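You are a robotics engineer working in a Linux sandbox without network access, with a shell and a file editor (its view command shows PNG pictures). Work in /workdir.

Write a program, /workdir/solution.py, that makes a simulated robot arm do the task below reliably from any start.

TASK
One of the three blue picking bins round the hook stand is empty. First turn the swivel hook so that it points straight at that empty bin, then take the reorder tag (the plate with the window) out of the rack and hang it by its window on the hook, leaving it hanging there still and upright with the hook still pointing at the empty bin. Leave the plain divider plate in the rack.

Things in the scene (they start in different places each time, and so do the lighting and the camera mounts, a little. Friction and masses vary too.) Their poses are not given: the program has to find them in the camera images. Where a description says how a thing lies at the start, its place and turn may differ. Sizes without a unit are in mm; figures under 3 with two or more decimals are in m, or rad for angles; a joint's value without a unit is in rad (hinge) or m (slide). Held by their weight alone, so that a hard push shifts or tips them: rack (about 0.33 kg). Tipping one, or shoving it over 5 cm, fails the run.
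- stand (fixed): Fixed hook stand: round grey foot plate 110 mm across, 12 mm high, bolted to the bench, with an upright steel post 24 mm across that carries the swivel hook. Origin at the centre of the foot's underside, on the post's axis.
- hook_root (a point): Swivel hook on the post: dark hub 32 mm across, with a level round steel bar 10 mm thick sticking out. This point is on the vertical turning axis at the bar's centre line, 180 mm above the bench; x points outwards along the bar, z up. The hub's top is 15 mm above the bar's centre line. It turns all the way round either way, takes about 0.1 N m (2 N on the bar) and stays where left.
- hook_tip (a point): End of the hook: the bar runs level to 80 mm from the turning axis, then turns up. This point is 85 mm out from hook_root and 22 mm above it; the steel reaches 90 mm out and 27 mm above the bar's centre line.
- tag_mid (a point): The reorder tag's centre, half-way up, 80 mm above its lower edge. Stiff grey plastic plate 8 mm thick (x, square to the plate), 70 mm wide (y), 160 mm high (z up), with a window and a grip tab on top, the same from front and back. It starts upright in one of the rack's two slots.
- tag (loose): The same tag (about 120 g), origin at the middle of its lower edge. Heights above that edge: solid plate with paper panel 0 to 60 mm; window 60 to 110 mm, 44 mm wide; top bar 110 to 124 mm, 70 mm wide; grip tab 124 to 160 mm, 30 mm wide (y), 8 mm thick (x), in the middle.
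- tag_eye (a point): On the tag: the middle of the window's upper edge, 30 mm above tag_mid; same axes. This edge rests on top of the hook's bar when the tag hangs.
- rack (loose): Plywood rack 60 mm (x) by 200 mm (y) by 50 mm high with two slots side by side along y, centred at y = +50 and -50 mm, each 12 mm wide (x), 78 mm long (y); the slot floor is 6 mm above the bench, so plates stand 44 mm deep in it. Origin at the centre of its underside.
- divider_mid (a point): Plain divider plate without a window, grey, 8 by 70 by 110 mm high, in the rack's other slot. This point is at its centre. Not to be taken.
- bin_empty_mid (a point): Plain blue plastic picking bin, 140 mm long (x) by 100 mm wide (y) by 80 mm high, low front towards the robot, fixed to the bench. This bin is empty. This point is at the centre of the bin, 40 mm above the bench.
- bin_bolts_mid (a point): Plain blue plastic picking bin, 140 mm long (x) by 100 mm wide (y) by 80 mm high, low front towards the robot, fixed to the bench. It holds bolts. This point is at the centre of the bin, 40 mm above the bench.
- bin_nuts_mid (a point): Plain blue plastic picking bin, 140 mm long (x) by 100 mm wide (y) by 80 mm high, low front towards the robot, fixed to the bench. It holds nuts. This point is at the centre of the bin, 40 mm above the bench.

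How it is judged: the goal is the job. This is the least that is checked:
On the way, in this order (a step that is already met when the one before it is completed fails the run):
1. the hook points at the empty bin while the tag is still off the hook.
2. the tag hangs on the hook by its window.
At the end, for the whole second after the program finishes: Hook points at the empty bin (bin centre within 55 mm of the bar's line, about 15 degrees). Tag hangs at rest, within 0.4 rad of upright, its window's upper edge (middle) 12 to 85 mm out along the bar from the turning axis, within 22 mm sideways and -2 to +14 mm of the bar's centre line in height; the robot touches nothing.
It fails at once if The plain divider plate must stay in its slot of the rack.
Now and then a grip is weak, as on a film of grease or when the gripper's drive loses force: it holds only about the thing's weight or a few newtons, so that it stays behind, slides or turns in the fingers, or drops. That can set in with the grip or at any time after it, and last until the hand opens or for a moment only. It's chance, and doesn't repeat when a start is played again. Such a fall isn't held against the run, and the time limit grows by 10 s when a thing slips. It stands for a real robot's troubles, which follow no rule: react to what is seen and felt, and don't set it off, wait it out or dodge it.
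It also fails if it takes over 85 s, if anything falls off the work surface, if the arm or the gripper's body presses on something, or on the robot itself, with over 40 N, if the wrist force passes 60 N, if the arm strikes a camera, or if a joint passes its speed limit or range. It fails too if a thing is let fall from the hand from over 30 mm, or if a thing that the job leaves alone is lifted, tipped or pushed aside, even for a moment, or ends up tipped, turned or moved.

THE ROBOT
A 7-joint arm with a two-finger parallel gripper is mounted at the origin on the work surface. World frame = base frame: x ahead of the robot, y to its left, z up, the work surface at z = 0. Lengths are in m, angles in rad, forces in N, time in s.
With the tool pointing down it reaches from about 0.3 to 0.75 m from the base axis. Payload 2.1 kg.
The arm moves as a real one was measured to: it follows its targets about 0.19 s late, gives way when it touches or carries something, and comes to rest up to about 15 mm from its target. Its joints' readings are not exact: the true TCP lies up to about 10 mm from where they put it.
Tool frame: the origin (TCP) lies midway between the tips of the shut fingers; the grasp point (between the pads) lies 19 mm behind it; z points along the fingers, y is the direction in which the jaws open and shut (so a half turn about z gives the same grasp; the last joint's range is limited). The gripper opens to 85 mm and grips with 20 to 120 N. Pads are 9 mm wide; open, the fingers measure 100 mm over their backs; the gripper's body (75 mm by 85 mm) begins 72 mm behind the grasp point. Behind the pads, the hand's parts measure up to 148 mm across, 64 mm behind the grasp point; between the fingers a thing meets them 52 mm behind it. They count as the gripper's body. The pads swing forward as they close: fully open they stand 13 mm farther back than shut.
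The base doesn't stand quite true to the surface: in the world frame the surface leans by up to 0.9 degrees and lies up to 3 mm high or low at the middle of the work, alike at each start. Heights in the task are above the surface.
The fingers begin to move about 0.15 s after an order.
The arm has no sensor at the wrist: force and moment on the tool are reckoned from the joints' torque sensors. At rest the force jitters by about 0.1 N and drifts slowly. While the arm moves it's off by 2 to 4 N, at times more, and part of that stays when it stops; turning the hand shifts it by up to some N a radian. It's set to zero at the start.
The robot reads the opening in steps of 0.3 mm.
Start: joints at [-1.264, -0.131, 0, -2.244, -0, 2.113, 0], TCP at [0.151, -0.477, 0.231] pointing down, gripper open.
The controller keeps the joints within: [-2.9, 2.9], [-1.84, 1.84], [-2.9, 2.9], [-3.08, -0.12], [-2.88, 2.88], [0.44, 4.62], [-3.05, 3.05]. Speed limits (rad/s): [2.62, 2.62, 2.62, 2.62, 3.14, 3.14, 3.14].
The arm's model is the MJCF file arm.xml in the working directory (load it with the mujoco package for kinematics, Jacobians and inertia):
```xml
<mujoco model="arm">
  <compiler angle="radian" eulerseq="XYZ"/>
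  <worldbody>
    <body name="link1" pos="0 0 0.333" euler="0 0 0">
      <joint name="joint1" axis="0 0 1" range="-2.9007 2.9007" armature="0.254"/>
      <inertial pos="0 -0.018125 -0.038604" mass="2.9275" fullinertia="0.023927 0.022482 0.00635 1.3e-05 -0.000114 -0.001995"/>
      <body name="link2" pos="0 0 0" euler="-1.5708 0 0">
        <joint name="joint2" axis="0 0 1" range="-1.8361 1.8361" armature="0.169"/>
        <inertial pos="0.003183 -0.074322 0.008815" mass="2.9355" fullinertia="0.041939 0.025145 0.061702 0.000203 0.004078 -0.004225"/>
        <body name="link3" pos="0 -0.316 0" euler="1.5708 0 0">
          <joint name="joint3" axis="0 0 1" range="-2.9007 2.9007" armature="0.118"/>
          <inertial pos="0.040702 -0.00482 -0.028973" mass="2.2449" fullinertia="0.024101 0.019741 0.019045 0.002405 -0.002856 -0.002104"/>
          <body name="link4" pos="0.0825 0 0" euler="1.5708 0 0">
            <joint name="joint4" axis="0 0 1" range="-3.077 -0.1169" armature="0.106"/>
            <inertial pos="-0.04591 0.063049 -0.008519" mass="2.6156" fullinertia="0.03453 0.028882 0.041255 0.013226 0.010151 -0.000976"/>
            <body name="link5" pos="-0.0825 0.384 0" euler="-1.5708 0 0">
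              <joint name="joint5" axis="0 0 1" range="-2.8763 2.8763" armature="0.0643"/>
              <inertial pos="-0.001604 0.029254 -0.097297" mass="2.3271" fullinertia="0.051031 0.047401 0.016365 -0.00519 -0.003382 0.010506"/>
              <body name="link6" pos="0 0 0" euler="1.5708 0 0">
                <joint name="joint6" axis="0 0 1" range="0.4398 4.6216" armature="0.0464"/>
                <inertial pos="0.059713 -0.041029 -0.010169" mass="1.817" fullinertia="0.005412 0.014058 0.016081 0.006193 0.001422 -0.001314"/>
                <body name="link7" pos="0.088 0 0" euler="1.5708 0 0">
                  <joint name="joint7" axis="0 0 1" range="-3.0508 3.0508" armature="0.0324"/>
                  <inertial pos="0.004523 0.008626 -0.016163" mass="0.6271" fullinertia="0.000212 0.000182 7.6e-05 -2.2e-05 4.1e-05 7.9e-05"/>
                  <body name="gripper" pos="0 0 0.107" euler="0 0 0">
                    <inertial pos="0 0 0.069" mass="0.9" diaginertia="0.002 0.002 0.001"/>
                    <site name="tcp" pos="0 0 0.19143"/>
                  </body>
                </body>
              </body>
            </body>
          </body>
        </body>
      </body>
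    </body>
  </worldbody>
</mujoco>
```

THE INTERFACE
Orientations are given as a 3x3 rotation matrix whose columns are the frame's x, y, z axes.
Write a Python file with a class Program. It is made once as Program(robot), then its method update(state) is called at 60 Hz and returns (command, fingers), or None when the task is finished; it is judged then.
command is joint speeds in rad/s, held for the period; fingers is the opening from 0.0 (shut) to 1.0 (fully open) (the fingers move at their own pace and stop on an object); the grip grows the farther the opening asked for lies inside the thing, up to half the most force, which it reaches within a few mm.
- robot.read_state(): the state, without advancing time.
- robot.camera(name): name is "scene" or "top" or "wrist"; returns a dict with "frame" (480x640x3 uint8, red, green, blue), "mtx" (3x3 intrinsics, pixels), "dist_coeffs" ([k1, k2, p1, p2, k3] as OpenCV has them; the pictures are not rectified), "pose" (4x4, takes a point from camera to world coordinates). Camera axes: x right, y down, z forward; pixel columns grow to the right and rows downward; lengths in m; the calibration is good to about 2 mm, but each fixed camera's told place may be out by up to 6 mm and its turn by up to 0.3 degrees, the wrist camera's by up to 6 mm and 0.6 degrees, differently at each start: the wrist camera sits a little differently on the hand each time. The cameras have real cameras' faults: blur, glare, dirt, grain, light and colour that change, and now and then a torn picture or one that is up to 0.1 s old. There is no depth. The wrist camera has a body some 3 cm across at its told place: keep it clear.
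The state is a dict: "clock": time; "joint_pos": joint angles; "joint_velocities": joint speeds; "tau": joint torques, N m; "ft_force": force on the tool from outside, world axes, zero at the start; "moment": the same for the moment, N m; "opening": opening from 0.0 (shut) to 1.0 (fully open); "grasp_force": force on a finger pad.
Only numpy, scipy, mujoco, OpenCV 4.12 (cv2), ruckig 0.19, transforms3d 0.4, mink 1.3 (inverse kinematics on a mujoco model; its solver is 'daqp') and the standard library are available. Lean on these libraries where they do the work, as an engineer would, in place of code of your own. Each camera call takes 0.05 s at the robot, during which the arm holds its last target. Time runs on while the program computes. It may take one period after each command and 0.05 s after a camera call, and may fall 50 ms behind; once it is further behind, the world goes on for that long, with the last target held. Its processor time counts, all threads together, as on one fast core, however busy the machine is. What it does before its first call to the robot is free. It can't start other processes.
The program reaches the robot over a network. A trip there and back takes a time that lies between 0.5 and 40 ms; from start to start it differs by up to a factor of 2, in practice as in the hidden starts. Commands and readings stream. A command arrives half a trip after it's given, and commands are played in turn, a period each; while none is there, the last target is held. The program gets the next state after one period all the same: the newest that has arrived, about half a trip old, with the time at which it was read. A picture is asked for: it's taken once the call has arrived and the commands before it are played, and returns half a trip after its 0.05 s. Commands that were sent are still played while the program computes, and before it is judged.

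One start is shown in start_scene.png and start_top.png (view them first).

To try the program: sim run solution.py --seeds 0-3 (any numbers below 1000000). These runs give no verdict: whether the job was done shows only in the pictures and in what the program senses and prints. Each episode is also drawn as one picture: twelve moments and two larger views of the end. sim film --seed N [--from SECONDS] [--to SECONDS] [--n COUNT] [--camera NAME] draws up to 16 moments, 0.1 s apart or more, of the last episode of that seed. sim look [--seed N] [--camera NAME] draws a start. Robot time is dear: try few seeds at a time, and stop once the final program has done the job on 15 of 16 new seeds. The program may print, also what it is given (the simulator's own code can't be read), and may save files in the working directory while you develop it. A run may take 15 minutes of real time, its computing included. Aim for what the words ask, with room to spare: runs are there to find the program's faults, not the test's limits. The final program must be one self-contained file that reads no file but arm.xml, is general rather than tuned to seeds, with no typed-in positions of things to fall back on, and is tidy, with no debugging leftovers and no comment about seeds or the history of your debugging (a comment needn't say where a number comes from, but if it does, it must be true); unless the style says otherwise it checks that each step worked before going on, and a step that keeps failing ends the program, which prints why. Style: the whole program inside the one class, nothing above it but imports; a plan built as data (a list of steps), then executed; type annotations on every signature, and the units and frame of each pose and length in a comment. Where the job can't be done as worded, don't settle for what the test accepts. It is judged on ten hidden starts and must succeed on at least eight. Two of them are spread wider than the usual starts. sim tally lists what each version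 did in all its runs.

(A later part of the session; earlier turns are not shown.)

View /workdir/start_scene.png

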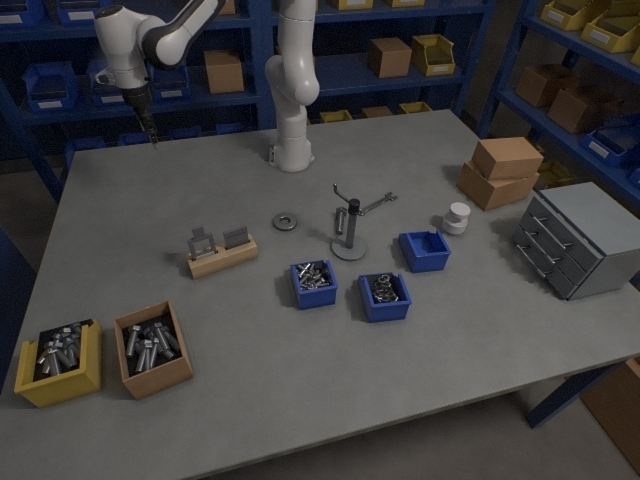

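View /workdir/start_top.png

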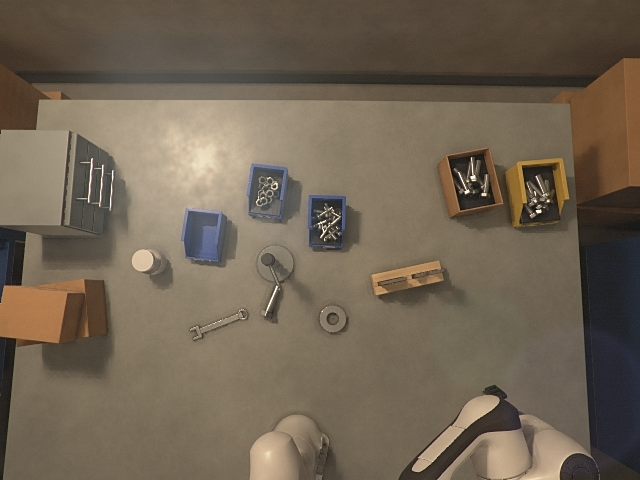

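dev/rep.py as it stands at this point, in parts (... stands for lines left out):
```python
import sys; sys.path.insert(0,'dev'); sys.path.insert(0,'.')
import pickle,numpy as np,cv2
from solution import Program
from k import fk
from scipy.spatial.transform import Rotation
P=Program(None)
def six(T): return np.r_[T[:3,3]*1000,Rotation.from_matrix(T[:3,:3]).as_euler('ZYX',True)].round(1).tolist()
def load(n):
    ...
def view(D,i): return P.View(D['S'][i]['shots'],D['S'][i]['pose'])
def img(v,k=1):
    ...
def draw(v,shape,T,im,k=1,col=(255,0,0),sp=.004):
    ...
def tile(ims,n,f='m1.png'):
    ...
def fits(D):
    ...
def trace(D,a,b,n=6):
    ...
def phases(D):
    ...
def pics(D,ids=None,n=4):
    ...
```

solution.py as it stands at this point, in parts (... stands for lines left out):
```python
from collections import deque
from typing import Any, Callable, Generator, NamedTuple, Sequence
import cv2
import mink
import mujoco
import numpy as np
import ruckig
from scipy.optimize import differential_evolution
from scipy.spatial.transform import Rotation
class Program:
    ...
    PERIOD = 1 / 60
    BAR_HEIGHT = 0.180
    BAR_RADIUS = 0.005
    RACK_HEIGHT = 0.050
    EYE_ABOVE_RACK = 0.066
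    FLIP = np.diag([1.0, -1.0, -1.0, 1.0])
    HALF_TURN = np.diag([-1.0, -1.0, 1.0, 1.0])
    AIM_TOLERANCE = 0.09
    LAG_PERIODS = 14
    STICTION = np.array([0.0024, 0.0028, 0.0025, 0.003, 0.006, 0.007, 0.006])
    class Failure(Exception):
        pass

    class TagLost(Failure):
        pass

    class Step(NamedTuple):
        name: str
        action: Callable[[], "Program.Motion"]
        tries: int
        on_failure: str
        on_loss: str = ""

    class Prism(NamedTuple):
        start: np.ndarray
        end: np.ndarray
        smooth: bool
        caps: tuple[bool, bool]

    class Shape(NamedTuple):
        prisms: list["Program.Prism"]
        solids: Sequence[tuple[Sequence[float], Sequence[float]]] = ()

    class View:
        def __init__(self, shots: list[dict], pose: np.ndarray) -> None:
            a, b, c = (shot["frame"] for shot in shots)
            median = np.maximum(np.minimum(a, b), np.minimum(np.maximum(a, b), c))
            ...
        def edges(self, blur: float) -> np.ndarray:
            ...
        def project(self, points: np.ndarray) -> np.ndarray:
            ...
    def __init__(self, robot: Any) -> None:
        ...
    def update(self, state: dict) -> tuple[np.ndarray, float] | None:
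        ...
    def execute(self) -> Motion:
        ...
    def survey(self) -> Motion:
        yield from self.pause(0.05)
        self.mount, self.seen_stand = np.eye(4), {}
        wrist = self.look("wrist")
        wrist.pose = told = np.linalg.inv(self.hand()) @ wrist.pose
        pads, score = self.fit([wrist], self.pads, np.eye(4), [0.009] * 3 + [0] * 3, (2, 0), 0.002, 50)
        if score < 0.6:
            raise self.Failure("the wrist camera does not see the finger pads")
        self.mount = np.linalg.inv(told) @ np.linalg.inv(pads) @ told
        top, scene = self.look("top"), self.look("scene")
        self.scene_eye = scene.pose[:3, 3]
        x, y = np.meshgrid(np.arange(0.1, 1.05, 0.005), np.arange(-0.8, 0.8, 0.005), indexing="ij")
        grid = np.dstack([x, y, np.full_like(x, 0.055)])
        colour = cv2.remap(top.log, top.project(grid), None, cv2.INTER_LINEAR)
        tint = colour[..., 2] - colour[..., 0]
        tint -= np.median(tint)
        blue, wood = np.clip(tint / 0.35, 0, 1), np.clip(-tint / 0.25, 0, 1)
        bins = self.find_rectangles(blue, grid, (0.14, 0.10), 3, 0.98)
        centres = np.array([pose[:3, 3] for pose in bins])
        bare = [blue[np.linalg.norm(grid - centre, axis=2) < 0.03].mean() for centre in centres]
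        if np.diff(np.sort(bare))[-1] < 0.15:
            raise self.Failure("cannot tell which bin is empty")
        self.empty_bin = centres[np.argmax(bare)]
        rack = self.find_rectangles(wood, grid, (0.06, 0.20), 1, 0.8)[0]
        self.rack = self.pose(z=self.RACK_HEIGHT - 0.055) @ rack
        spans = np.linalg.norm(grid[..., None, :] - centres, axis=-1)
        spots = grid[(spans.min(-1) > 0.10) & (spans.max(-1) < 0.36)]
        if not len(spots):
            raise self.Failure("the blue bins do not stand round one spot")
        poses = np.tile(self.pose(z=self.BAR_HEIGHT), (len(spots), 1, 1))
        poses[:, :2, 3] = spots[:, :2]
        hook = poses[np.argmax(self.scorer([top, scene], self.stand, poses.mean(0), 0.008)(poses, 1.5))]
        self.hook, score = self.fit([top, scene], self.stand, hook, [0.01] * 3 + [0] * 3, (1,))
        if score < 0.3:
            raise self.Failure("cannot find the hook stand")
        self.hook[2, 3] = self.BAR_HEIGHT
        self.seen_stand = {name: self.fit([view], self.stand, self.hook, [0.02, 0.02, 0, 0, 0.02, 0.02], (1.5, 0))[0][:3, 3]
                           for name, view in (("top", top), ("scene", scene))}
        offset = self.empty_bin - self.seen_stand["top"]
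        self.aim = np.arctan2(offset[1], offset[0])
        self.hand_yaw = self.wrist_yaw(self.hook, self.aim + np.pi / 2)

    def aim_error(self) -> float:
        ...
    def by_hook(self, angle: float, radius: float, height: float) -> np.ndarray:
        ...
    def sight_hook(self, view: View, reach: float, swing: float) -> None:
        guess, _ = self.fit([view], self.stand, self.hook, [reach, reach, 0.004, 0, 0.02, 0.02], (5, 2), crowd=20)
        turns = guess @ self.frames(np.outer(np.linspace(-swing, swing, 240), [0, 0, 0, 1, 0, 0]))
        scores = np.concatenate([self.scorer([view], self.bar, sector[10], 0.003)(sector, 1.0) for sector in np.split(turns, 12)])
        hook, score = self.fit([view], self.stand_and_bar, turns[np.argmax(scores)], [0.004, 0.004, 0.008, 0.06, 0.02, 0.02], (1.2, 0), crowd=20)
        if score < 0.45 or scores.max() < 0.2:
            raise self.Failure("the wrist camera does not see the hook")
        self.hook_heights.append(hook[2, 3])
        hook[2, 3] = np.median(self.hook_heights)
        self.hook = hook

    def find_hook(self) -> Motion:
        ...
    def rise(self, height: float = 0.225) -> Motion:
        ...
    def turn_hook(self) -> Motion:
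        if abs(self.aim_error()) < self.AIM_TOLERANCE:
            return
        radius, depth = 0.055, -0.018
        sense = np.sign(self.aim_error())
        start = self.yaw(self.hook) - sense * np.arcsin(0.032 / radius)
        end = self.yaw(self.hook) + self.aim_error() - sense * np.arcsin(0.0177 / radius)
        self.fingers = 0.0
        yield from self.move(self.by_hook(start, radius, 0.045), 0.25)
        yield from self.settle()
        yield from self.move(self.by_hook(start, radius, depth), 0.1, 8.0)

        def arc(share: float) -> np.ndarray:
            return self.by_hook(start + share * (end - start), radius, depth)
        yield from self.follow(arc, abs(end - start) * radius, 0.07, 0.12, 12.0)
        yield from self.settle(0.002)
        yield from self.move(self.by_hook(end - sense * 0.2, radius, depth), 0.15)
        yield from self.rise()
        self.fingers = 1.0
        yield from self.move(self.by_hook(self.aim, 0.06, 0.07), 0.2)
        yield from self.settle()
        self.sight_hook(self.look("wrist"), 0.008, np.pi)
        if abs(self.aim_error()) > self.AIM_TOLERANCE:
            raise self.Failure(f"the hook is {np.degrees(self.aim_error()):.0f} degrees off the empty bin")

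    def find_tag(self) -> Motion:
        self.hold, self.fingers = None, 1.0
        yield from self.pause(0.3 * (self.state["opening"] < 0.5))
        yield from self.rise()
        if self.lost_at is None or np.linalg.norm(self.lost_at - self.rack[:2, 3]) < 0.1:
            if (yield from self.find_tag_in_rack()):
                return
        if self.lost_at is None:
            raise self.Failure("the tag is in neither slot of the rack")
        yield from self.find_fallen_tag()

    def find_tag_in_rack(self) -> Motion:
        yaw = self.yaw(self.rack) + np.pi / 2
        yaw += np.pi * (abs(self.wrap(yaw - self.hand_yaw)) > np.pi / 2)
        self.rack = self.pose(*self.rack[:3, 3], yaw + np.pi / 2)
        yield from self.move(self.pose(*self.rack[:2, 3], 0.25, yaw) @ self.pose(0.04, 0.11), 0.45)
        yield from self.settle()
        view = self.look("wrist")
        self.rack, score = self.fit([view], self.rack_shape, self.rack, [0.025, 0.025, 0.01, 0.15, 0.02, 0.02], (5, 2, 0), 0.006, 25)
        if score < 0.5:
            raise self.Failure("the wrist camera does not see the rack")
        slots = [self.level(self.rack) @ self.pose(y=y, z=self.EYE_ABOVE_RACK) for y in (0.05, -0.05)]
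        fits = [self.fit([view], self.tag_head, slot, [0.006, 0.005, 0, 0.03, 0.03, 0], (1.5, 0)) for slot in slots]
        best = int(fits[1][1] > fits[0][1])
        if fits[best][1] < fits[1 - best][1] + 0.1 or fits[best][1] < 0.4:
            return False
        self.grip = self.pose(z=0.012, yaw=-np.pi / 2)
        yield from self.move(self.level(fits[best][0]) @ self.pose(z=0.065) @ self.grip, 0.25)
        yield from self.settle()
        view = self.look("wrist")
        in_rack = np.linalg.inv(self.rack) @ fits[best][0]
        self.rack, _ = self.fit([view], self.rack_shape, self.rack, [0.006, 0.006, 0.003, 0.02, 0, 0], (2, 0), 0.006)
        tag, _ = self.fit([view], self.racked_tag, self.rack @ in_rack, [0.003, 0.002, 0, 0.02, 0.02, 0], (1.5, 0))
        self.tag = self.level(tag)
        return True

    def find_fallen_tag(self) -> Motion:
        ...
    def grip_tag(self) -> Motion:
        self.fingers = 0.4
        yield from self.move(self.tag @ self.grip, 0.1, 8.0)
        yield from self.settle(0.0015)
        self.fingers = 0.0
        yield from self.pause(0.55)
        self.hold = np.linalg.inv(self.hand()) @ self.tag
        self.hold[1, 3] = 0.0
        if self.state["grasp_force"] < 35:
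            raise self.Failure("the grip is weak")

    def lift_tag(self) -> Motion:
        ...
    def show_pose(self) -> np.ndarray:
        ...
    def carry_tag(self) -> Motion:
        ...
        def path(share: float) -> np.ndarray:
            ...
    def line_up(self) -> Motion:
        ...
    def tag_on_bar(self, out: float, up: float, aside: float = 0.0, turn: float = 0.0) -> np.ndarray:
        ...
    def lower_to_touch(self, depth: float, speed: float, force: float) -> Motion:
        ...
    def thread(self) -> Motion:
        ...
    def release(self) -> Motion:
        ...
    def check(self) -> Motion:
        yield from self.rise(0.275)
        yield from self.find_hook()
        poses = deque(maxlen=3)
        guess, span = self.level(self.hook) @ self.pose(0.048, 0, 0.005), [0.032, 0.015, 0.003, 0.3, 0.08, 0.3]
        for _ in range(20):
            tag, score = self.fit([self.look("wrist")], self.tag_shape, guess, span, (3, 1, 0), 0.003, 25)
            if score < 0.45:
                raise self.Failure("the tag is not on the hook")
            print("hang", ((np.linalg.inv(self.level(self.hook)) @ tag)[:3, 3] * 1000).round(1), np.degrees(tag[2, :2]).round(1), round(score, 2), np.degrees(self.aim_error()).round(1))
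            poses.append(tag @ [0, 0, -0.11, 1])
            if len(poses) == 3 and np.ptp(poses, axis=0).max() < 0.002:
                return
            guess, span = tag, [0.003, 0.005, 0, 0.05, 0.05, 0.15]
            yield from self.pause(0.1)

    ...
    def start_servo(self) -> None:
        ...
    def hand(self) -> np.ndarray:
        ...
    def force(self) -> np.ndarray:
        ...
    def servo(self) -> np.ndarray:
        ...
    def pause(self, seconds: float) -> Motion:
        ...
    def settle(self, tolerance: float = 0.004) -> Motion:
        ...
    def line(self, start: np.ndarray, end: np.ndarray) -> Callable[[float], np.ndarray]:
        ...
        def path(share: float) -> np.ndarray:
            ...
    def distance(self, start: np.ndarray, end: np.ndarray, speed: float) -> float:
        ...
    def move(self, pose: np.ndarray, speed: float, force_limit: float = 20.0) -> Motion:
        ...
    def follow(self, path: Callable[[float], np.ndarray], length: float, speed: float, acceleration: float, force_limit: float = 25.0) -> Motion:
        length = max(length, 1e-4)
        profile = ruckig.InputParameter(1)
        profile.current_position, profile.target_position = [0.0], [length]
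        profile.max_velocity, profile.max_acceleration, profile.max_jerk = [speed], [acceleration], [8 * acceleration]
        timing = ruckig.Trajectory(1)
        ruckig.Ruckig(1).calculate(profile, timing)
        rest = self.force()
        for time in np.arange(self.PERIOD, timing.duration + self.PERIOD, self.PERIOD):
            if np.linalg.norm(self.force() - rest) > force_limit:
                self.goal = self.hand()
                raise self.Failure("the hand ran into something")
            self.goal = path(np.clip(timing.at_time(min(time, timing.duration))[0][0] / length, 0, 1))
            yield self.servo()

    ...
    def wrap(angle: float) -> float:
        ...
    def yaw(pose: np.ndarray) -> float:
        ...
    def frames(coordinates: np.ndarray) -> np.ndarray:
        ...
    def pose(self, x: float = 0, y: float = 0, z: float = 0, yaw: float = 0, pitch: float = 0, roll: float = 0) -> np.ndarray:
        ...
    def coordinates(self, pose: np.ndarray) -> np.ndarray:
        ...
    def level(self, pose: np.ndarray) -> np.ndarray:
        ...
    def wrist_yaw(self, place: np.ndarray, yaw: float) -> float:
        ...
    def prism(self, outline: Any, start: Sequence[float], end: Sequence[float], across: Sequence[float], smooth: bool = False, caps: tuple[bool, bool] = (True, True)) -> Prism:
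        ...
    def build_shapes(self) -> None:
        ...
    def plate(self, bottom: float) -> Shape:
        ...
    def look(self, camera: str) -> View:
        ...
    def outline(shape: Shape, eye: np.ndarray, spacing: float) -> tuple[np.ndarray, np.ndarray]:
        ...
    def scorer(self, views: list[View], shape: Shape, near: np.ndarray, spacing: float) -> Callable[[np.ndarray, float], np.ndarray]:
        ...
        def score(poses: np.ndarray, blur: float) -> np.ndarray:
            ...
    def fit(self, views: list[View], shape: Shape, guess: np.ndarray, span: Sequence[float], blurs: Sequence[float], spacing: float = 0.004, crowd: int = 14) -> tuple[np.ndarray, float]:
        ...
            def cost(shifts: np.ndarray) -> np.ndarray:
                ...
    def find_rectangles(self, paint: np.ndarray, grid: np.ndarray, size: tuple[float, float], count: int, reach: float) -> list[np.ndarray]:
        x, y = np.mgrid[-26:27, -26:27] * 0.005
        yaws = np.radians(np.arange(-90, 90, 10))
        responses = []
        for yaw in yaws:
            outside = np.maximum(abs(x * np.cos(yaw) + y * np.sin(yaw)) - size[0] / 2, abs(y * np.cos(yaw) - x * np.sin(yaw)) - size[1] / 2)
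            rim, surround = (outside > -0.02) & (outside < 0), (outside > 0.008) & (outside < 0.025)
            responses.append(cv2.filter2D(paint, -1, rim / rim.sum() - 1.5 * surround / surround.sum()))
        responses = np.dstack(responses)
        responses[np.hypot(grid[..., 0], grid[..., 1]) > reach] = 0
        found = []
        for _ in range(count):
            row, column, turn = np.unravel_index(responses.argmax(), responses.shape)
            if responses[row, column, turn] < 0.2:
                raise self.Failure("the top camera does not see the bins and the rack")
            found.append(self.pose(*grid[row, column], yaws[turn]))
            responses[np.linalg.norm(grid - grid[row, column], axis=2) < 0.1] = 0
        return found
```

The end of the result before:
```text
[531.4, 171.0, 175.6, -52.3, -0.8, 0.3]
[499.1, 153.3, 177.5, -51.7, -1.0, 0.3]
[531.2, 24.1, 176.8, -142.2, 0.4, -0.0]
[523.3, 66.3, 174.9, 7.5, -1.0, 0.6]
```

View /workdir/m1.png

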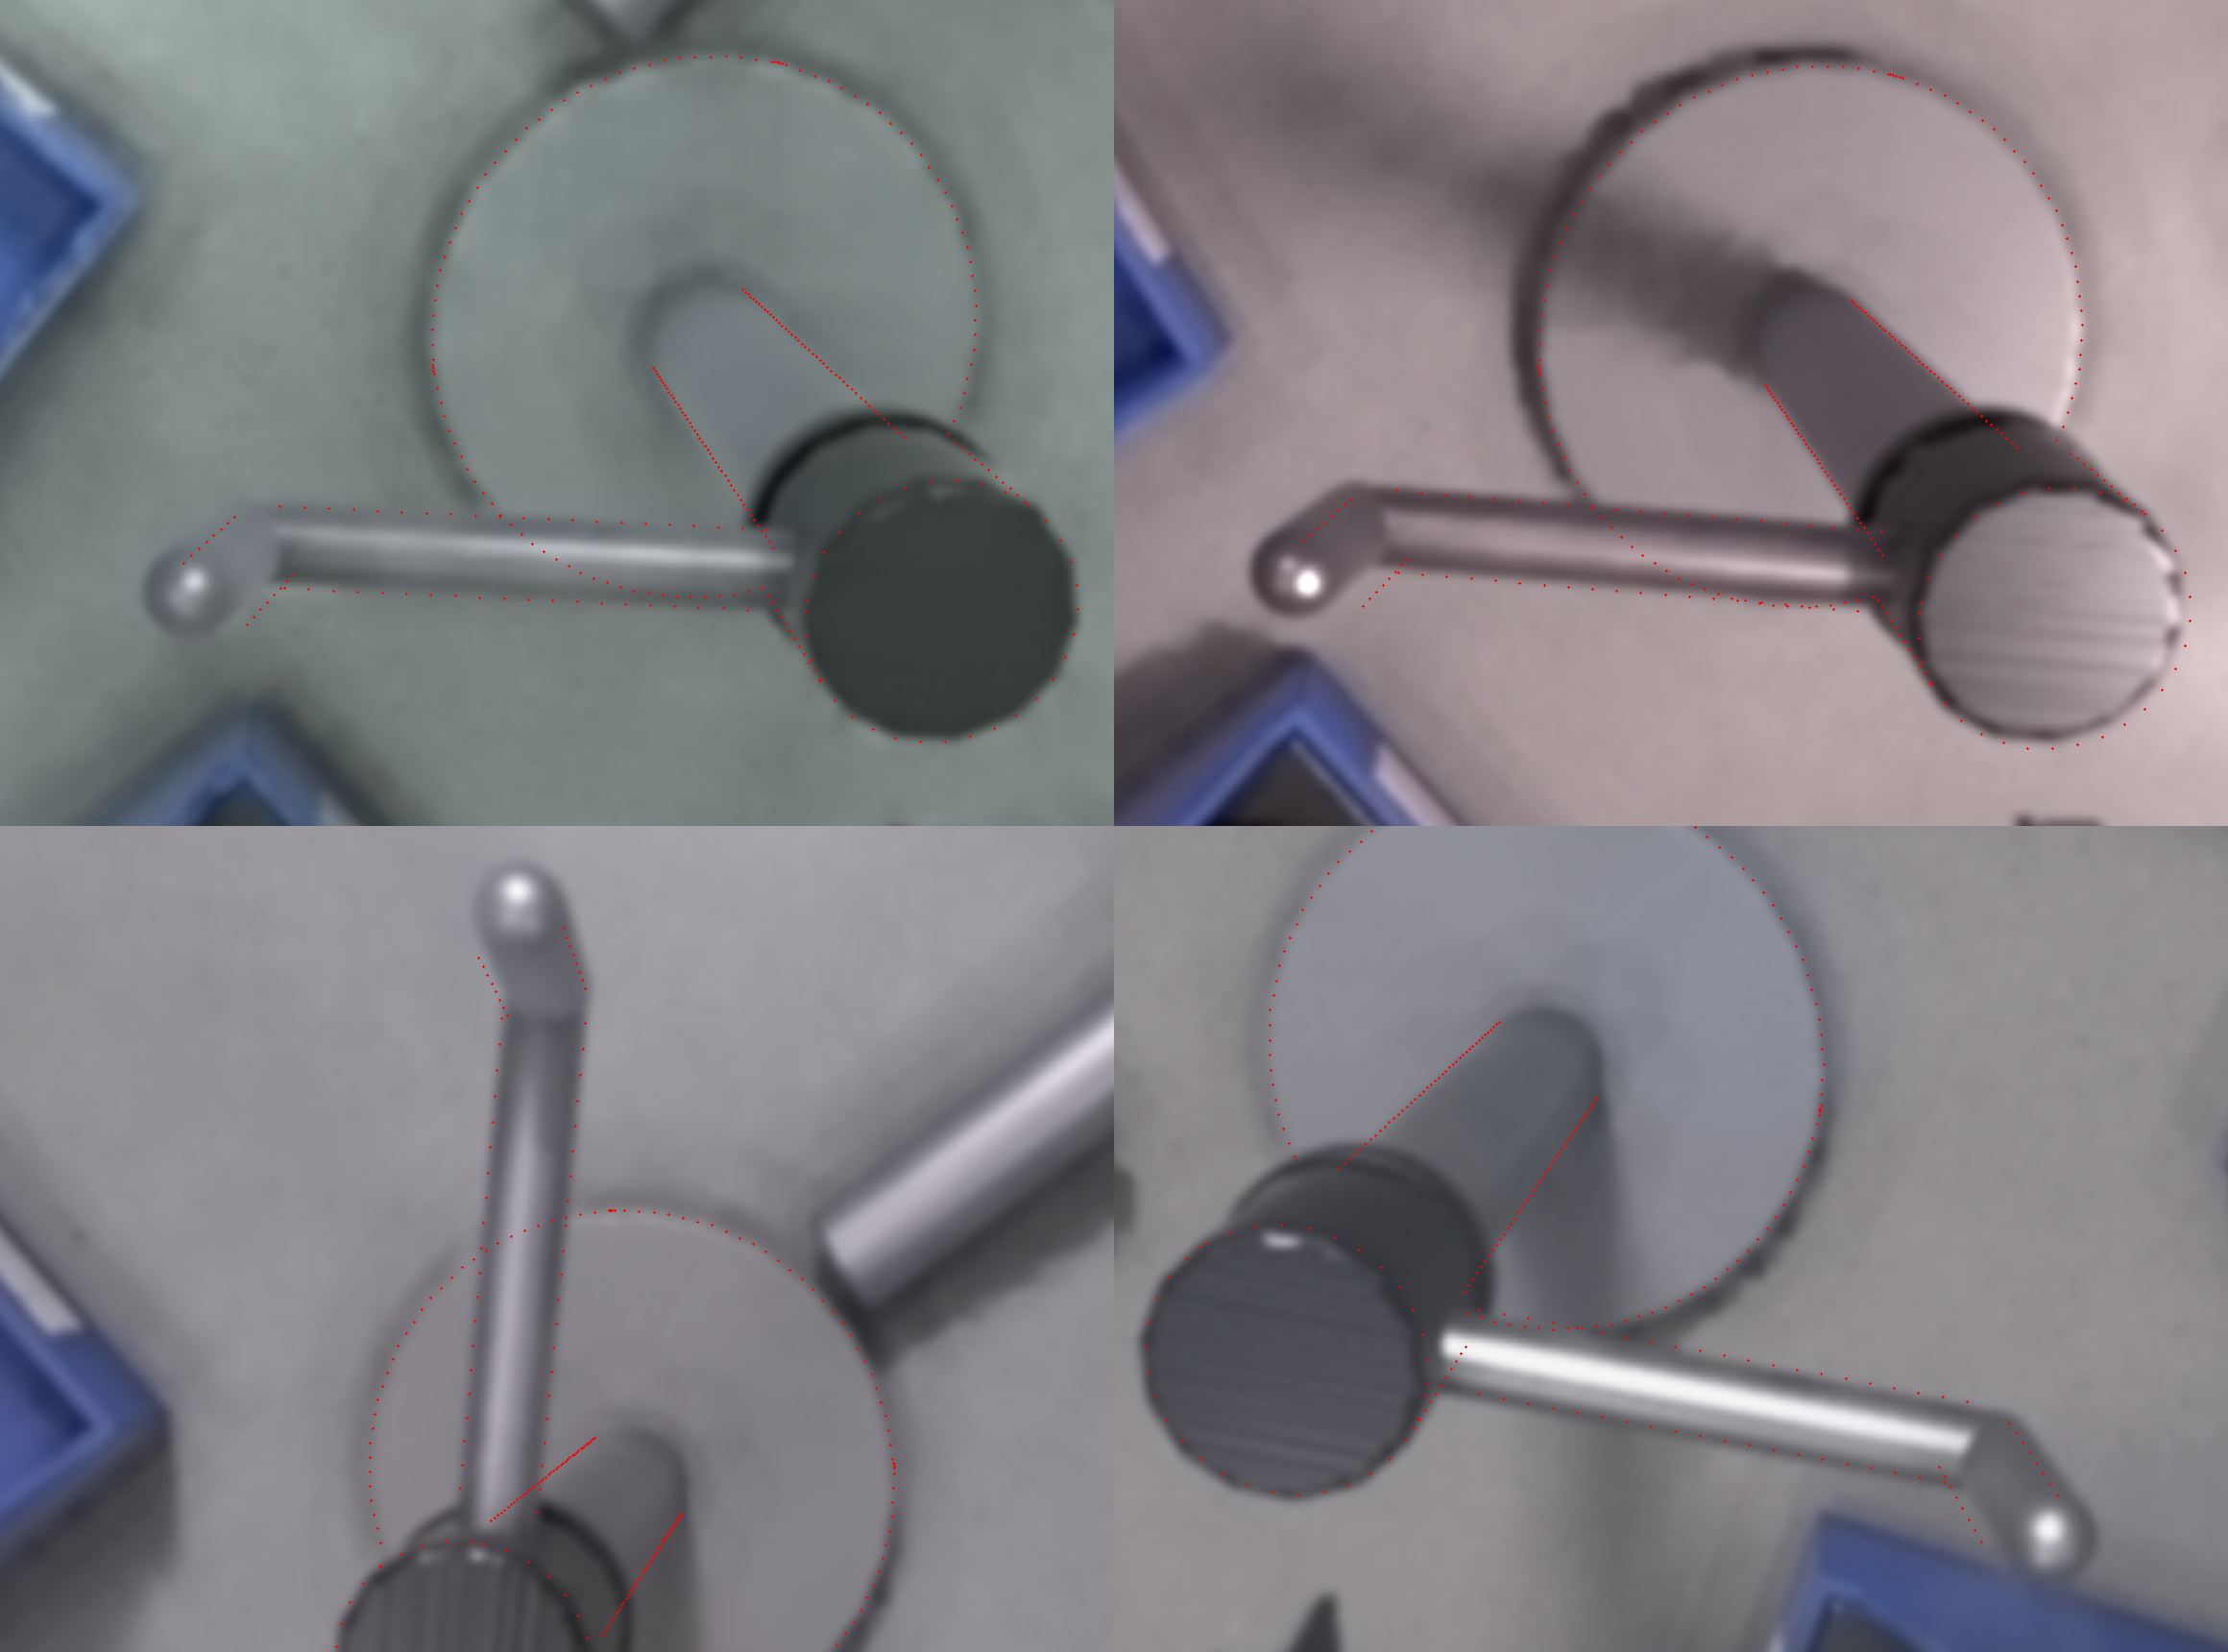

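```bash
cd /workdir; cat > dev/st.py <<'E'
import sys,os; sys.path.insert(0,'dev')
from rep import *
from multiprocessing import Pool
V=[]
for n in ('791180','937535','241014','898911','780814','498884','460580','983792'):
    D=load(n);rz=[f['T'][2,3] for f in D['F'] if f['shape']=='rack_shape'][1]
    for f in [f for f in D['F'] if f['by']=='sight_hook' and f['shape']=='stand_and_bar'][:4]:
        S=D['S'][f['ids'][0]]
        if S['by'] in ('measure_hook','find_hook','turn_hook','line_up') and f['t']<24: V.append((n,S['by'],view(D,f['ids'][0]),f['T'],rz))
a=np.linspace(0,2*np.pi,32,endpoint=False);C=np.c_[np.cos(a),np.sin(a)];x,y,bare=(1,0,0),(0,1,0),(False,False)
def shape(rf,rh,rb,zc,rc):
    pr=[P.prism(rf*C,(0,0,-.18),(0,0,-.168),x,True,(False,True)),P.prism(.012*C,(0,0,-.168),(0,0,-.035),x,True,(True,False)),P.prism(rh*C,(0,0,-.015),(0,0,.015),x,True,(False,True)),
      P.prism(rb*C,(.018,0,0),(.08,0,0),y,True,bare),P.prism(rb*C,(.08,0,0),(.085,0,.022),y,True,bare),P.prism(.005*C,(.085,0,.0219),(.085,0,.022),x,True,(False,True))]
    if rc: pr.append(P.prism(rc*C,(0,0,zc),(0,0,zc+.001),x,True,(True,False)))
    return P.Shape(pr,[((-.013,-.013,-.03),(.013,.013,.014))])
def run(p):
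    cv2.setNumThreads(1);S=shape(*p);o=[]
    for n,by,v,T,rz in V:
        r=[P.fit([v],S,T,[.005,.005,.008,.06,.02,.02],(1.2,.6,0),.003,20) for _ in range(2)];o.append([(r[0][0][2,3]-rz-.13)*1000,r[0][1],abs(r[0][0]-r[1][0])[2,3]*1000,by=='line_up'])
    o=np.array(o);return p,o[:,:3].mean(0).round(2),o[:,0].std().round(2),o[o[:,3]>0,0].mean().round(2),o[:,0].round(0)
A=[(.055,.016,.005,0,0),(.0545,.016,.005,0,0),(.0545,.0155,.005,0,0),(.054,.0155,.005,0,0),(.055,.0155,.005,0,0),(.0545,.0155,.0047,0,0),(.0545,.0155,.005,-.03,.016),(.0545,.0155,.005,-.035,.016),(.0545,.0155,.005,-.025,.016),(.0545,.0155,.005,-.03,.017),(.0545,.015,.005,0,0),(.054,.0157,.0048,0,0)]
with Pool(4) as p:
    for r in p.map(run,A): print(*r)
E
OMP_NUM_THREADS=1 python3 dev/st.py
```

```text
Still running in the background as job /tmp/bash_jobs.1000/c7254f12a3d8 (pid 23918).
```

```bash
cd /workdir; cat /tmp/bash_jobs.1000/c7254f12a3d8/stdout; kill -- -$(cat /tmp/bash_jobs.1000/c7254f12a3d8/pid); sed -i 's/^import pickle,numpy as np,cv2$/import pickle,numpy as np,cv2\ncv2.setNumThreads(0)/' dev/rep.py; sed -i 's/cv2.setNumThreads(1);//' dev/st.py; OMP_NUM_THREADS=1 OPENBLAS_NUM_THREADS=1 timeout 400 python3 dev/st.py
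```

```text
(0.055, 0.016, 0.005, 0, 0) [-1.89  0.95  0.48] 2.64 -4.26 [-0.  2. -3. -1. -2. -4.  1. -0.  1. -6. -1. -5. -8. -2. -6. -3. -1. -5.
  1. -1.  1. -0.]
(0.0545, 0.016, 0.005, 0, 0) [0.41 0.96 0.22] 1.9 -2.32 [ 1.  4.  2.  1.  1.  0.  2.  2.  1. -1.  1.  2. -6. -1. -0. -2.  1. -1.
  1. -0.  1. -0.]
(0.0545, 0.0155, 0.005, 0, 0) [1.71 0.98 0.09] 2.36 -1.87 [ 3.  4.  3.  2.  1.  2.  3.  3.  2.  0.  4.  2. -8.  2.  1. -1.  3.  1.
  2.  3.  2.  1.]
(0.054, 0.0155, 0.005, 0, 0) [2.77 0.99 0.07] 1.73 -0.03 [ 5.  5.  4.  3.  3.  3.  4.  4.  2.  0.  4.  3. -1.  4.  2. -0.  5.  2.
  2.  4.  2.  1.]
(0.055, 0.0155, 0.005, 0, 0) [0.47 0.95 0.18] 3.13 -3.1 [  1.   3.   2.   1.   0.   2.   2.   2.   2.  -0.   3.  -3. -11.  -0.
   1.  -2.   2.  -4.   2.   2.   2.   1.]
(0.0545, 0.0155, 0.0047, 0, 0) [1.75 0.97 0.11] 2.45 -1.87 [ 3.  5.  3.  2.  2. -1.  4.  3.  2.  0.  4.  3. -7.  3.  1. -1.  3.  1.
  2.  3.  2.  1.]
(0.0545, 0.0155, 0.005, -0.03, 0.016) [1.48 0.94 0.13] 2.39 -1.84 [ 3.  4.  3.  2.  1.  2.  3.  3.  2.  0.  4.  2. -7.  2.  1. -1.  3. -2.
  2.  2.  2.  1.]
(0.0545, 0.0155, 0.005, -0.035, 0.016) [1.46 0.92 0.07] 2.48 -1.88 [ 3.  4.  3.  2.  2.  2.  3.  3.  2.  0.  4.  2. -8.  2.  1. -1.  3. -3.
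  2.  2.  2.  1.]
(0.0545, 0.0155, 0.005, -0.025, 0.016) [1.69 0.97 0.16] 2.41 -1.91 [ 3.  5.  3.  2.  1.  2.  3.  3.  2.  0.  4.  3. -8.  2.  1. -1.  4.  1.
  2.  3.  2.  1.]
(0.0545, 0.0155, 0.005, -0.03, 0.017) [1.17 0.92 0.25] 2.58 -1.9 [ 3.  4.  3.  2.  2. -2.  3.  3.  2.  0.  4.  2. -8.  1.  1. -1.  3. -3.
  2.  2.  2.  1.]
(0.0545, 0.015, 0.005, 0, 0) [2.77 0.95 0.37] 1.53 0.87 [ 2.  5.  4.  3.  3.  2.  4.  4.  3.  2.  5.  3. -1.  5.  2.  0.  4.  2.
  3.  1.  3.  2.]
(0.054, 0.0157, 0.0048, 0, 0) [2.52 0.98 0.07] 1.66 -0.05 [ 4.  5.  4.  3.  3.  2.  4.  4.  2.  1.  4.  3. -2.  3.  1. -1.  4.  2.
  2.  4.  2.  1.]
```

```bash
cd /workdir; cp solution.py dev/v2.py; cat > solution.py <<'E'
from collections import deque
from itertools import product
from typing import Any, Callable, Generator, NamedTuple, Sequence

import cv2
import mink
import mujoco
import numpy as np
import ruckig
from scipy.optimize import differential_evolution
from scipy.spatial.transform import Rotation


class Program:
    """Turns the swivel hook to the empty bin, then hangs the reorder tag on it.

    The fixed cameras find things roughly; the wrist camera measures them by fitting their outlines.

    Lengths are in m, angles in rad, forces in N and times in s. A pose is a 4x4 matrix, in the world
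    frame unless its comment names another. The frames of things are:
      hand: at the TCP, y along the jaws' travel, z from the fingertips back to the wrist
      hook: at hook_root, x along the bar, z up
      tag:  at tag_eye, x square to the plate, z towards the grip tab
      rack: at the middle of its top face, y along the slots, z up
      bin:  at the middle of its underside, x from the low front to the back, z up
    """

    # A motion yields joint speeds (rad/s), one set for each control period.
    Motion = Generator[np.ndarray, None, Any]

    PERIOD = 1 / 60  # s
    BAR_HEIGHT = 0.180  # m, the bar's centre line above the bench
    RACK_HEIGHT = 0.050  # m, the rack's top above the bench
    EYE_ABOVE_RACK = 0.066  # m, along z of the rack frame, for a tag standing in a slot
    TAB_MIDDLE = 0.032  # m, along z of the tag frame
    HANG_OUT = 0.048  # m, along x of the hook frame: where the tag is hung
    THREAD_UP = 0.037  # m, along z of the hook frame: the eye's height as the window passes the tip
    CARRY_HEIGHT = 0.270  # m, world z of the TCP at which the tag clears the divider and the bins
    OVER_HOOK = 0.375  # m, world z of the TCP at which the tag clears the hook however it is turned
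    AIM_TOLERANCE = 0.08  # rad, between the bar and the bearing of the empty bin
    LAG_PERIODS = 14  # how late the joint readings follow the reference
    STICTION = np.array([0.0024, 0.0028, 0.0025, 0.003, 0.006, 0.007, 0.006])  # rad, lead against joint friction
    FLIP = np.diag([1.0, -1.0, -1.0, 1.0])  # the tool frame in the hand frame, and the reverse
    HALF_TURN = np.diag([-1.0, -1.0, 1.0, 1.0])  # half a turn about a frame's own z axis
    # Boxes round the part-open hand as (lowest corner, highest corner); m, hand frame.
    HAND_BOXES = np.array([
        [(-0.0045, -0.033, 0.000), (0.0045, 0.033, 0.012)],  # fingertips
        [(-0.0110, -0.040, 0.012), (0.0110, 0.040, 0.045)],  # fingers
        [(-0.0200, -0.070, 0.045), (0.0200, 0.070, 0.090)],  # linkage
        [(-0.0420, -0.045, 0.090), (0.0420, 0.045, 0.190)],  # body
        [(-0.1000, -0.060, 0.150), (-0.040, 0.060, 0.200)],  # camera
        [(-0.0700, -0.070, 0.190), (0.0700, 0.070, 0.330)],  # wrist
    ])

    class Failure(Exception):
        """A step did not work; the message says why."""

    class TagLost(Failure):
        """The tag has left the fingers."""

    class Step(NamedTuple):
        """One entry of the plan."""
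        name: str
        action: Callable[[], "Program.Motion"]
        tries: int  # failures after which the program gives up
        on_failure: str  # the step to go on from after a failure
        on_loss: str = "find tag"  # the step to go on from if the tag has left the fingers

    class Prism(NamedTuple):
        """A polygon swept along a line; corners in m, in the thing's frame."""
        start: np.ndarray
        end: np.ndarray
        smooth: bool  # only the silhouette of its side shows
        caps: tuple[bool, bool]  # whether the rims at the start and at the end show

    class Shape(NamedTuple):
        """A thing's edges, and boxes (lowest corner, highest corner) that hide them; m, the thing's frame."""
        prisms: list["Program.Prism"]
        solids: Sequence[tuple[Sequence[float], Sequence[float]]] = ()

    class View:
        """A rectified picture with its camera's pose and a map of its edges."""

        def __init__(self, shots: list[dict], pose: np.ndarray) -> None:
            a, b, c = (shot["frame"] for shot in shots)
            median = np.maximum(np.minimum(a, b), np.minimum(np.maximum(a, b), c))
            self.pose = pose  # camera to world, m
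            self.mtx = np.array(shots[0]["mtx"])
            rgb = cv2.undistort(median.astype(np.float32), self.mtx, np.array(shots[0]["dist_coeffs"]))
            self.log = np.log(cv2.GaussianBlur(rgb, (0, 0), 0.8) + 20)
            gx, gy = cv2.Sobel(self.log, cv2.CV_32F, 1, 0), cv2.Sobel(self.log, cv2.CV_32F, 0, 1)
            xx, yy, xy = (cv2.transform(g, np.ones((1, 3))) for g in (gx * gx, gy * gy, gx * gy))
            energy = xx + yy
            level = cv2.GaussianBlur(energy, (0, 0), 2.5) + 6 * np.median(energy[::4, ::4]) + 1e-3
            cos2, sin2 = (xx - yy) / level, 2 * xy / level
            self.maps = {0.0: np.dstack([cos2, sin2]) / np.sqrt(cv2.magnitude(cos2, sin2) + 0.3)[..., None]}

        def edges(self, blur: float) -> np.ndarray:
            """Edge normals as double-angle vectors, scaled to the local contrast and blurred (pixels)."""
            if blur not in self.maps:
                self.maps[blur] = cv2.GaussianBlur(self.maps[0.0], (0, 0), blur)
            return self.maps[blur]

        def keep_changes(self, before: "Program.View") -> np.ndarray:
            """Cancels the edges of an earlier picture; returns the density of the new ones."""
            now, old = (np.linalg.norm(view.edges(1.0), axis=2) for view in (self, before))
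            self.maps = {0.0: self.edges(0.0) - before.edges(0.0)}
            return cv2.GaussianBlur(np.clip(now - cv2.dilate(old, np.ones((3, 3))) - 0.1, 0, 0.4), (0, 0), 9)

        def sample(self, image: np.ndarray, points: np.ndarray) -> np.ndarray:
            """The image's values where a two-dimensional array of points (m, world frame) appears."""
            return cv2.remap(image, self.project(points), None, cv2.INTER_LINEAR)

        def project(self, points: np.ndarray) -> np.ndarray:
            """Pixels of points (m, world frame)."""
            rays = (points - self.pose[:3, 3]) @ self.pose[:3, :3] @ self.mtx.T
            return (rays[..., :2] / rays[..., 2:]).astype(np.float32)

    def __init__(self, robot: Any) -> None:
        self.robot = robot
        model = mujoco.MjModel.from_xml_path("arm.xml")
        self.reference = mink.Configuration(model)  # the joint angles that the arm is to follow
        self.scratch = mink.Configuration(model)
        self.reach_task = mink.FrameTask("tcp", "site", 1.0, 0.3, lm_damping=1e-3)
        self.elbow_task = mink.PostureTask(model, cost=np.array([0, 0, 0.02, 0, 0, 0, 0]) + 1e-4)
        self.limits = [mink.ConfigurationLimit(model, min_distance_from_limits=0.12)]
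        self.rng = np.random.default_rng(0)
        self.build_shapes()

        self.fingers = 1.0
        self.forces = deque(maxlen=5)  # N, world axes
        self.hold = None  # the tag's pose while it is held; m, hand frame
        self.left_at = None  # where the tag last left the fingers; m, world frame
        self.hook_heights = []  # m, world z
        self.push_errors = {-1.0: 0.0, 1.0: 0.0}  # rad by which pushes fell short, for each sense of turning
        self.thread_misses = 0

        self.plan = [
            self.Step("survey", self.survey, 3, "survey"),
            self.Step("find hook", self.find_hook, 3, "find hook"),
            self.Step("turn hook", self.turn_hook, 4, "find hook"),
            self.Step("find tag", self.find_tag, 3, "find tag"),
            self.Step("grip tag", self.grip_tag, 4, "find tag"),
            self.Step("lift tag", self.lift_tag, 4, "find tag"),
            self.Step("carry tag", self.carry_tag, 3, "carry tag"),
            self.Step("line up", self.line_up, 4, "line up", "check"),
            self.Step("thread", self.thread, 4, "line up", "check"),
            self.Step("seat tag", self.seat_tag, 3, "seat tag", "check"),
            self.Step("let go", self.let_go, 2, "check", "check"),
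            self.Step("check", self.check, 3, "turn hook"),
        ]
        self.run = self.execute()

    def update(self, state: dict) -> tuple[np.ndarray, float] | None:
        self.state = state
        self.forces.append(state["ft_force"])
        speeds = next(self.run, None)
        return None if speeds is None else (speeds, self.fingers)

    def execute(self) -> Motion:
        """Works through the plan, going back where a step fails."""
        self.start_servo()
        names = [step.name for step in self.plan]
        failures = dict.fromkeys(names, 0)
        index = 0
        while index < len(self.plan):
            step = self.plan[index]
            try:
                yield from step.action()
                index += 1
            except self.Failure as failure:
                failures[step.name] += 1
                print(f"{self.state['clock']:.1f} s, {step.name}: {failure}.")
                if failures[step.name] >= step.tries:
                    print(f"Giving up: the step '{step.name}' keeps failing.")
                    return
                index = names.index(step.on_loss if isinstance(failure, self.TagLost) else step.on_failure)
        print(f"Done: the tag hangs still, and the hook is {np.degrees(self.aim_error()):.1f} degrees off the empty bin.")

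    # ------------------------------------------------------------------ steps

    def survey(self) -> Motion:
        """Calibrates the wrist camera and finds the bins, the rack and the stand with the fixed cameras."""
        yield from self.pause(0.05)
        self.mount, self.seen_stand = np.eye(4), {}
        self.calibrate_wrist_camera()
        self.first_views = {name: self.look(name) for name in ("top", "scene")}
        top = self.first_views["top"]

        # A map of the bench in 5 mm cells at about the height of the bins' and the rack's tops; m, world frame.
        x, y = np.mgrid[0.1:1.05:0.005, -0.8:0.8:0.005]
        grid = np.dstack([x, y, np.full_like(x, 0.055)])
        colour = top.sample(top.log, grid)
        tint = colour[..., 2] - colour[..., 0]
        tint -= np.median(tint)
        blue, wood = np.clip(tint / 0.35, 0, 1), np.clip(-tint / 0.25, 0, 1)

        self.bins = self.find_rectangles(blue, grid, (0.14, 0.10), 3, 0.98)
        bareness = [blue[np.linalg.norm(grid[..., :2] - pose[:2, 3], axis=2) < 0.03].mean() for pose in self.bins]
        if np.diff(np.sort(bareness))[-1] < 0.15:
            raise self.Failure("no bin looks emptier than the others")
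        empty_bin = self.bins[np.argmax(bareness)]
        self.rack = self.pose(z=self.RACK_HEIGHT) @ self.find_rectangles(wood, grid, (0.06, 0.20), 1, 0.8)[0]
        self.find_stand(grid[..., :2])

        # The bin is kept relative to the stand, so that the top camera's own error cancels; m, world axes.
        self.bin_from_hook = self.pose(*-self.seen_stand["top"]) @ empty_bin
        self.aim = self.azimuth(self.bin_from_hook)
        # The hand's yaw at the hook: jaws along the finished bar, the last joint near the middle of its range.
        self.hand_yaw = self.azimuth(self.hook) + self.wrap(2 * (self.aim + np.pi / 2 - self.azimuth(self.hook))) / 2

    def find_hook(self) -> Motion:
        """Measures the hook and the empty bin's bearing from above."""
        yield from self.open_and_rise()
        yield from self.move(self.by_hook(self.aim, 0.02, 0.09) @ self.pose(x=0.02), 0.45)
        yield from self.settle()
        self.measure_hook_and_bin(0.03)

    def turn_hook(self) -> Motion:
        """Pushes the bar round with the side of the shut fingers, then looks where it points."""
        if abs(self.aim_error()) < self.AIM_TOLERANCE:
            return
        radius, depth = 0.055, -0.018  # m, the TCP's place beside the bar in the hook frame
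        sense = np.sign(self.aim_error())
        # m from the TCP to the bar's centre line in a push; less on the camera's side of the fingers.
        gap = 0.0143 + 0.0036 * sense * np.sin(self.hand_yaw - self.aim)
        start = self.yaw(self.hook) - sense * np.arcsin(0.032 / radius)
        end = self.yaw(self.hook) + self.aim_error() - sense * np.arcsin(gap / radius) + self.push_errors[sense]

        def arc(share: float) -> np.ndarray:
            return self.by_hook(start + share * (end - start), radius, depth)

        self.fingers = 0.0
        yield from self.move(self.by_hook(start, radius, 0.045), 0.25)
        yield from self.settle()
        yield from self.move(arc(0.0), 0.1, 8.0)
        yield from self.follow(arc, abs(end - start) * radius, 0.07, 0.12, 12.0)
        yield from self.settle()
        yield from self.move(self.by_hook(end - sense * 0.2, radius, depth), 0.15)
        yield from self.rise(self.hook[2, 3] + 0.045)
        self.fingers = 1.0
        yield from self.move(self.by_hook(self.aim, 0.06, 0.07), 0.2)
        yield from self.settle()
        self.measure_hook_and_bin(0.008)
        if abs(self.aim_error()) >= self.AIM_TOLERANCE:
            self.push_errors[sense] += np.clip(self.aim_error(), -0.15, 0.15)
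            raise self.Failure(f"the hook is {np.degrees(self.aim_error()):.0f} degrees off the empty bin")

    def find_tag(self) -> Motion:
        """Measures the tag, chooses the grip and brings the hand to just short of it."""
        yield from self.open_and_rise()
        if self.left_at is None or np.linalg.norm((self.left_at - self.rack[:3, 3])[:2]) < 0.1:
            self.from_rack = yield from self.find_tag_in_rack()
            if self.from_rack:
                return
        if self.left_at is None:
            raise self.Failure("the tag is in neither slot of the rack")
        self.from_rack = False
        yield from self.find_fallen_tag()

    def grip_tag(self) -> Motion:
        """Closes the fingers on the grip tab and checks the opening and the force."""
        hand = self.tag @ self.grip
        width = 0.030 if self.grips_edges(self.grip) else 0.008  # m, the tab between the pads
        self.fingers = (width + 0.026) / 0.085
        if hand[2, 3] > 0.012:
            yield from self.move(hand, 0.1, 8.0)
        else:
            yield from self.move(self.pose(z=0.012) @ hand, 0.1, 8.0)
            yield from self.settle(0.002)
            yield from self.lower_to_touch(0.022)
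            self.goal[2, 3] += 0.002
        yield from self.settle(0.0015)
        self.fingers = 0.0
        yield from self.pause(0.55)
        if abs(self.state["opening"] * 0.085 - width) > 0.005:
            raise self.Failure("the fingers did not close on the tab")
        if self.state["grasp_force"] < 35:
            raise self.Failure("the grip is weak")
        # The jaws square the tag and centre it between them; only its place along the pads is carried over.
        shift = (np.linalg.inv(hand) @ self.hand())[:3, 3] * (1, 0, 1)  # m, hand frame
        self.hold = np.linalg.inv(self.grip @ self.pose(*shift))
        self.thread_misses = 0

    def lift_tag(self) -> Motion:
        """Lifts the tag clear; the servo notices if it stays behind."""
        if self.from_rack:
            yield from self.rise(self.CARRY_HEIGHT, 0.15, 10.0)
        else:
            yield from self.move(self.pose(z=0.04) @ self.goal, 0.1, 10.0)
            yield from self.move(self.lifted(self.goal), 0.25, 12.0)

    def carry_tag(self) -> Motion:
        """Brings the tag, upright, to in front of the hook."""
        start, end = self.goal, self.show_pose(self.hold)
        if not self.from_rack:
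            yield from self.move(self.lifted(end), 0.22)
            return
        # A spiral round the stand, on the open side of the bench unless that is much longer; m, world x + iy.
        centre = complex(*self.hook[:2, 3])
        first, last = (complex(*pose[:2, 3]) - centre for pose in (start, end))
        sweep = np.angle(last) % (2 * np.pi) - np.angle(first) % (2 * np.pi)
        if abs(sweep) > 3.7:
            sweep = self.wrap(sweep)
        shares = np.linspace(0, 1, 200)
        radii = abs(last) + (abs(first) - abs(last)) * (1 - shares) ** 2
        track = centre + radii * np.exp(1j * (np.angle(first) + sweep * shares ** 2))
        lengths = np.r_[0, np.cumsum(abs(np.diff(track)))]
        line = self.line(start, end)

        def spiral(share: float) -> np.ndarray:
            pose, spot = line(share), np.interp(share * lengths[-1], lengths, track)
            pose[:2, 3] = spot.real, spot.imag
            return pose

        yield from self.follow(spiral, max(lengths[-1], self.extent(start, end, 0.28)), 0.28, 0.6, 12.0)

    def line_up(self) -> Motion:
        """Looks whether the tag has slipped or the hook has turned, and puts the window before the tip."""
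        yield from self.move(self.show_pose(self.hold), 0.2, 12.0)
        yield from self.settle()
        wrist = self.look("wrist")
        self.measure_hold(wrist)
        if self.from_rack:
            turn = self.wrap(self.yaw(self.fit_hook(wrist, 0.008, 0.7)) - self.yaw(self.hook))
            if abs(turn) > self.AIM_TOLERANCE:
                self.hook = self.hook @ self.pose(yaw=turn)
        yield from self.move(self.on_bar(0.107, self.thread_height()), 0.2, 8.0)
        yield from self.settle(0.002)

    def thread(self) -> Motion:
        """Passes the window over the tip, and backs off if the tag meets the hook."""
        height = self.thread_height()
        try:
            yield from self.move(self.on_bar(self.HANG_OUT, height), 0.06, 5.0)
        except self.TagLost:
            raise
        except self.Failure:
            self.thread_misses += 1
            yield from self.move(self.on_bar(0.115, height), 0.08)
            yield from self.settle()
            raise

    def seat_tag(self) -> Motion:
        """Centres the window on the bar, squares a knocked hook with it and lowers it onto the bar."""
        up = 0.024  # m, along z of the hook frame: the bar is in the middle of the window
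        yield from self.move(self.on_bar(self.HANG_OUT, up), 0.08, 8.0)
        yield from self.settle()
        if self.from_rack:
            self.hook = self.fit_hook(self.look("wrist"), 0.006, 0.5)
        error = self.aim_error()
        if abs(error) > 1.5 * self.AIM_TOLERANCE:
            # The window's side meets the bar 17 mm from the middle.
            yield from self.move(self.on_bar(self.HANG_OUT, up, 0.017 * np.sign(error), error), 0.04, 10.0)
            yield from self.settle(0.002)
            self.hook = self.hook @ self.pose(yaw=error)
            raise self.Failure(f"the hook had been knocked {np.degrees(error):.0f} degrees off the empty bin")
        yield from self.move(self.on_bar(self.HANG_OUT, up), 0.08, 8.0)
        # A weak grip lets the tag yield unfelt, so the last step judges whether it hangs.
        yield from self.lower_to_touch(up + 0.006)
        yield from self.settle()

    def let_go(self) -> Motion:
        """Opens slowly, so that the pads damp the tag's swing, and draws the fingers off the tab."""
        self.left_at, self.hold = (self.hand() @ self.hold)[:3, 3], None
        width = self.state["opening"]
        for opening in np.linspace(width, width + 0.06, 40):
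            self.fingers = opening
            yield self.servo()
        self.fingers = width + 0.25
        yield from self.pause(0.4)
        if self.state["opening"] < width + 0.1:
            raise self.Failure("the fingers did not open")
        yield from self.move(self.goal @ self.pose(z=0.07), 0.15)

    def check(self) -> Motion:
        """Watches the hook until the tag is seen to hang on it upright and still."""
        yield from self.open_and_rise(self.hook[2, 3] + 0.1)
        yield from self.move(self.by_hook(self.aim, -0.04, 0.1) @ self.pose(x=0.02), 0.3)
        yield from self.settle()
        view = self.look("wrist")
        self.hook = self.fit_hook(view, 0.015, np.pi)
        tag, span = self.level(self.hook) @ self.pose(self.HANG_OUT, 0, 0.005), [0.032, 0.015, 0.003, 0.3, 0.08, 0.3]
        lower_edges = deque(maxlen=3)  # m, world frame
        for _ in range(25):
            tag, score = self.fit([view], self.tag_shape, tag, span, (3, 1, 0), 0.003, 25)
            if score < 0.45 and not lower_edges:
                raise self.Failure("the tag is not on the hook")
            lower_edges.append(tag @ [0, 0, -0.11, 1])
            if len(lower_edges) == 3 and np.ptp(lower_edges, axis=0).max() < 0.002:
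                break
            yield from self.pause(0.1)
            view, span = self.look("wrist"), [0.003, 0.005, 0, 0.05, 0.05, 0.15]
        faults = {"the tag keeps swinging": np.ptp(lower_edges, axis=0).max() >= 0.002,
                  "the tag hangs crooked": self.tilt(tag) > 0.3,
                  "the hook is off the empty bin": abs(self.aim_error()) > 2.5 * self.AIM_TOLERANCE}
        if any(faults.values()):
            self.hung = tag
            raise self.Failure(" and ".join(fault for fault, found in faults.items() if found))

    # ------------------------------------------------------------------ the hook

    def calibrate_wrist_camera(self) -> None:
        """Finds the camera's true place on the hand from where it sees the open pads."""
        view = self.look("wrist")
        view.pose = np.linalg.inv(self.hand()) @ view.pose  # m, hand frame
        fits = [self.fit([view], self.pads, np.eye(4), [0.009, 0.009, 0.009, 0, 0, 0], (blur, 0), 0.002, 50)
                for blur in (2, 1)]
        pads, score = fits[np.argmax([score for _, score in fits])]
        if score < 0.6:
            raise self.Failure("the wrist camera does not see the finger pads")
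        self.mount = np.linalg.inv(view.pose) @ np.linalg.inv(pads) @ view.pose  # m, told camera frame

    def find_stand(self, cells: np.ndarray) -> None:
        """Searches the cells (m, world x and y) that the bins stand round."""
        spans = np.linalg.norm(cells[..., None, :] - [pose[:2, 3] for pose in self.bins], axis=-1)
        spots = cells[(spans.min(-1) > 0.10) & (spans.max(-1) < 0.36)]
        if not len(spots):
            raise self.Failure("the blue bins do not stand round one spot")
        views = list(self.first_views.values())
        poses = np.tile(self.pose(z=self.BAR_HEIGHT), (len(spots), 1, 1))
        poses[:, :2, 3] = spots
        best = poses[np.argmax(self.scorer(views, self.stand, poses.mean(0), 0.008)(poses, 1.5))]
        self.hook, score = self.fit(views, self.stand, best, [0.01, 0.01, 0.01, 0, 0, 0], (1,))
        if score < 0.3:
            raise self.Failure("the fixed cameras do not see the hook stand")
        self.hook[2, 3] = self.BAR_HEIGHT
        # Where each fixed camera alone puts hook_root, to tie it to the arm's frame later; m, world frame.
        for name, view in self.first_views.items():
            seen, _ = self.fit([view], self.stand, self.hook, [0.02, 0.02, 0, 0, 0.02, 0.02], (1.5, 0), crowd=20)
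            self.seen_stand[name] = seen[:3, 3]

    def fit_hook(self, view: View, reach: float, swing: float, free_height: bool = False) -> np.ndarray:
        """The hook's pose in a wrist view, within reach (m) and swing (rad) of the last one."""
        stand, _ = self.fit([view], self.stand, self.hook, [reach, reach, 0, 0, 0.02, 0.02], (5, 2), crowd=20)
        turns = stand @ self.frames(np.outer(np.linspace(-swing, swing, 240), [0, 0, 0, 1, 0, 0]))
        scores = np.concatenate([self.scorer([view], self.bar, sector[10], 0.003)(sector, 1.0)
                                 for sector in np.split(turns, 12)])
        span = [0.005, 0.005, 0.008 * free_height, 0.07, 0.02, 0.02]
        hook, score = self.fit([view], self.stand_and_bar, turns[np.argmax(scores)], span, (1.2, 0.6, 0), 0.003, 20)
        if score < 0.4 or scores.max() < 0.15:
            raise self.Failure("the wrist camera does not see the hook")
        return hook

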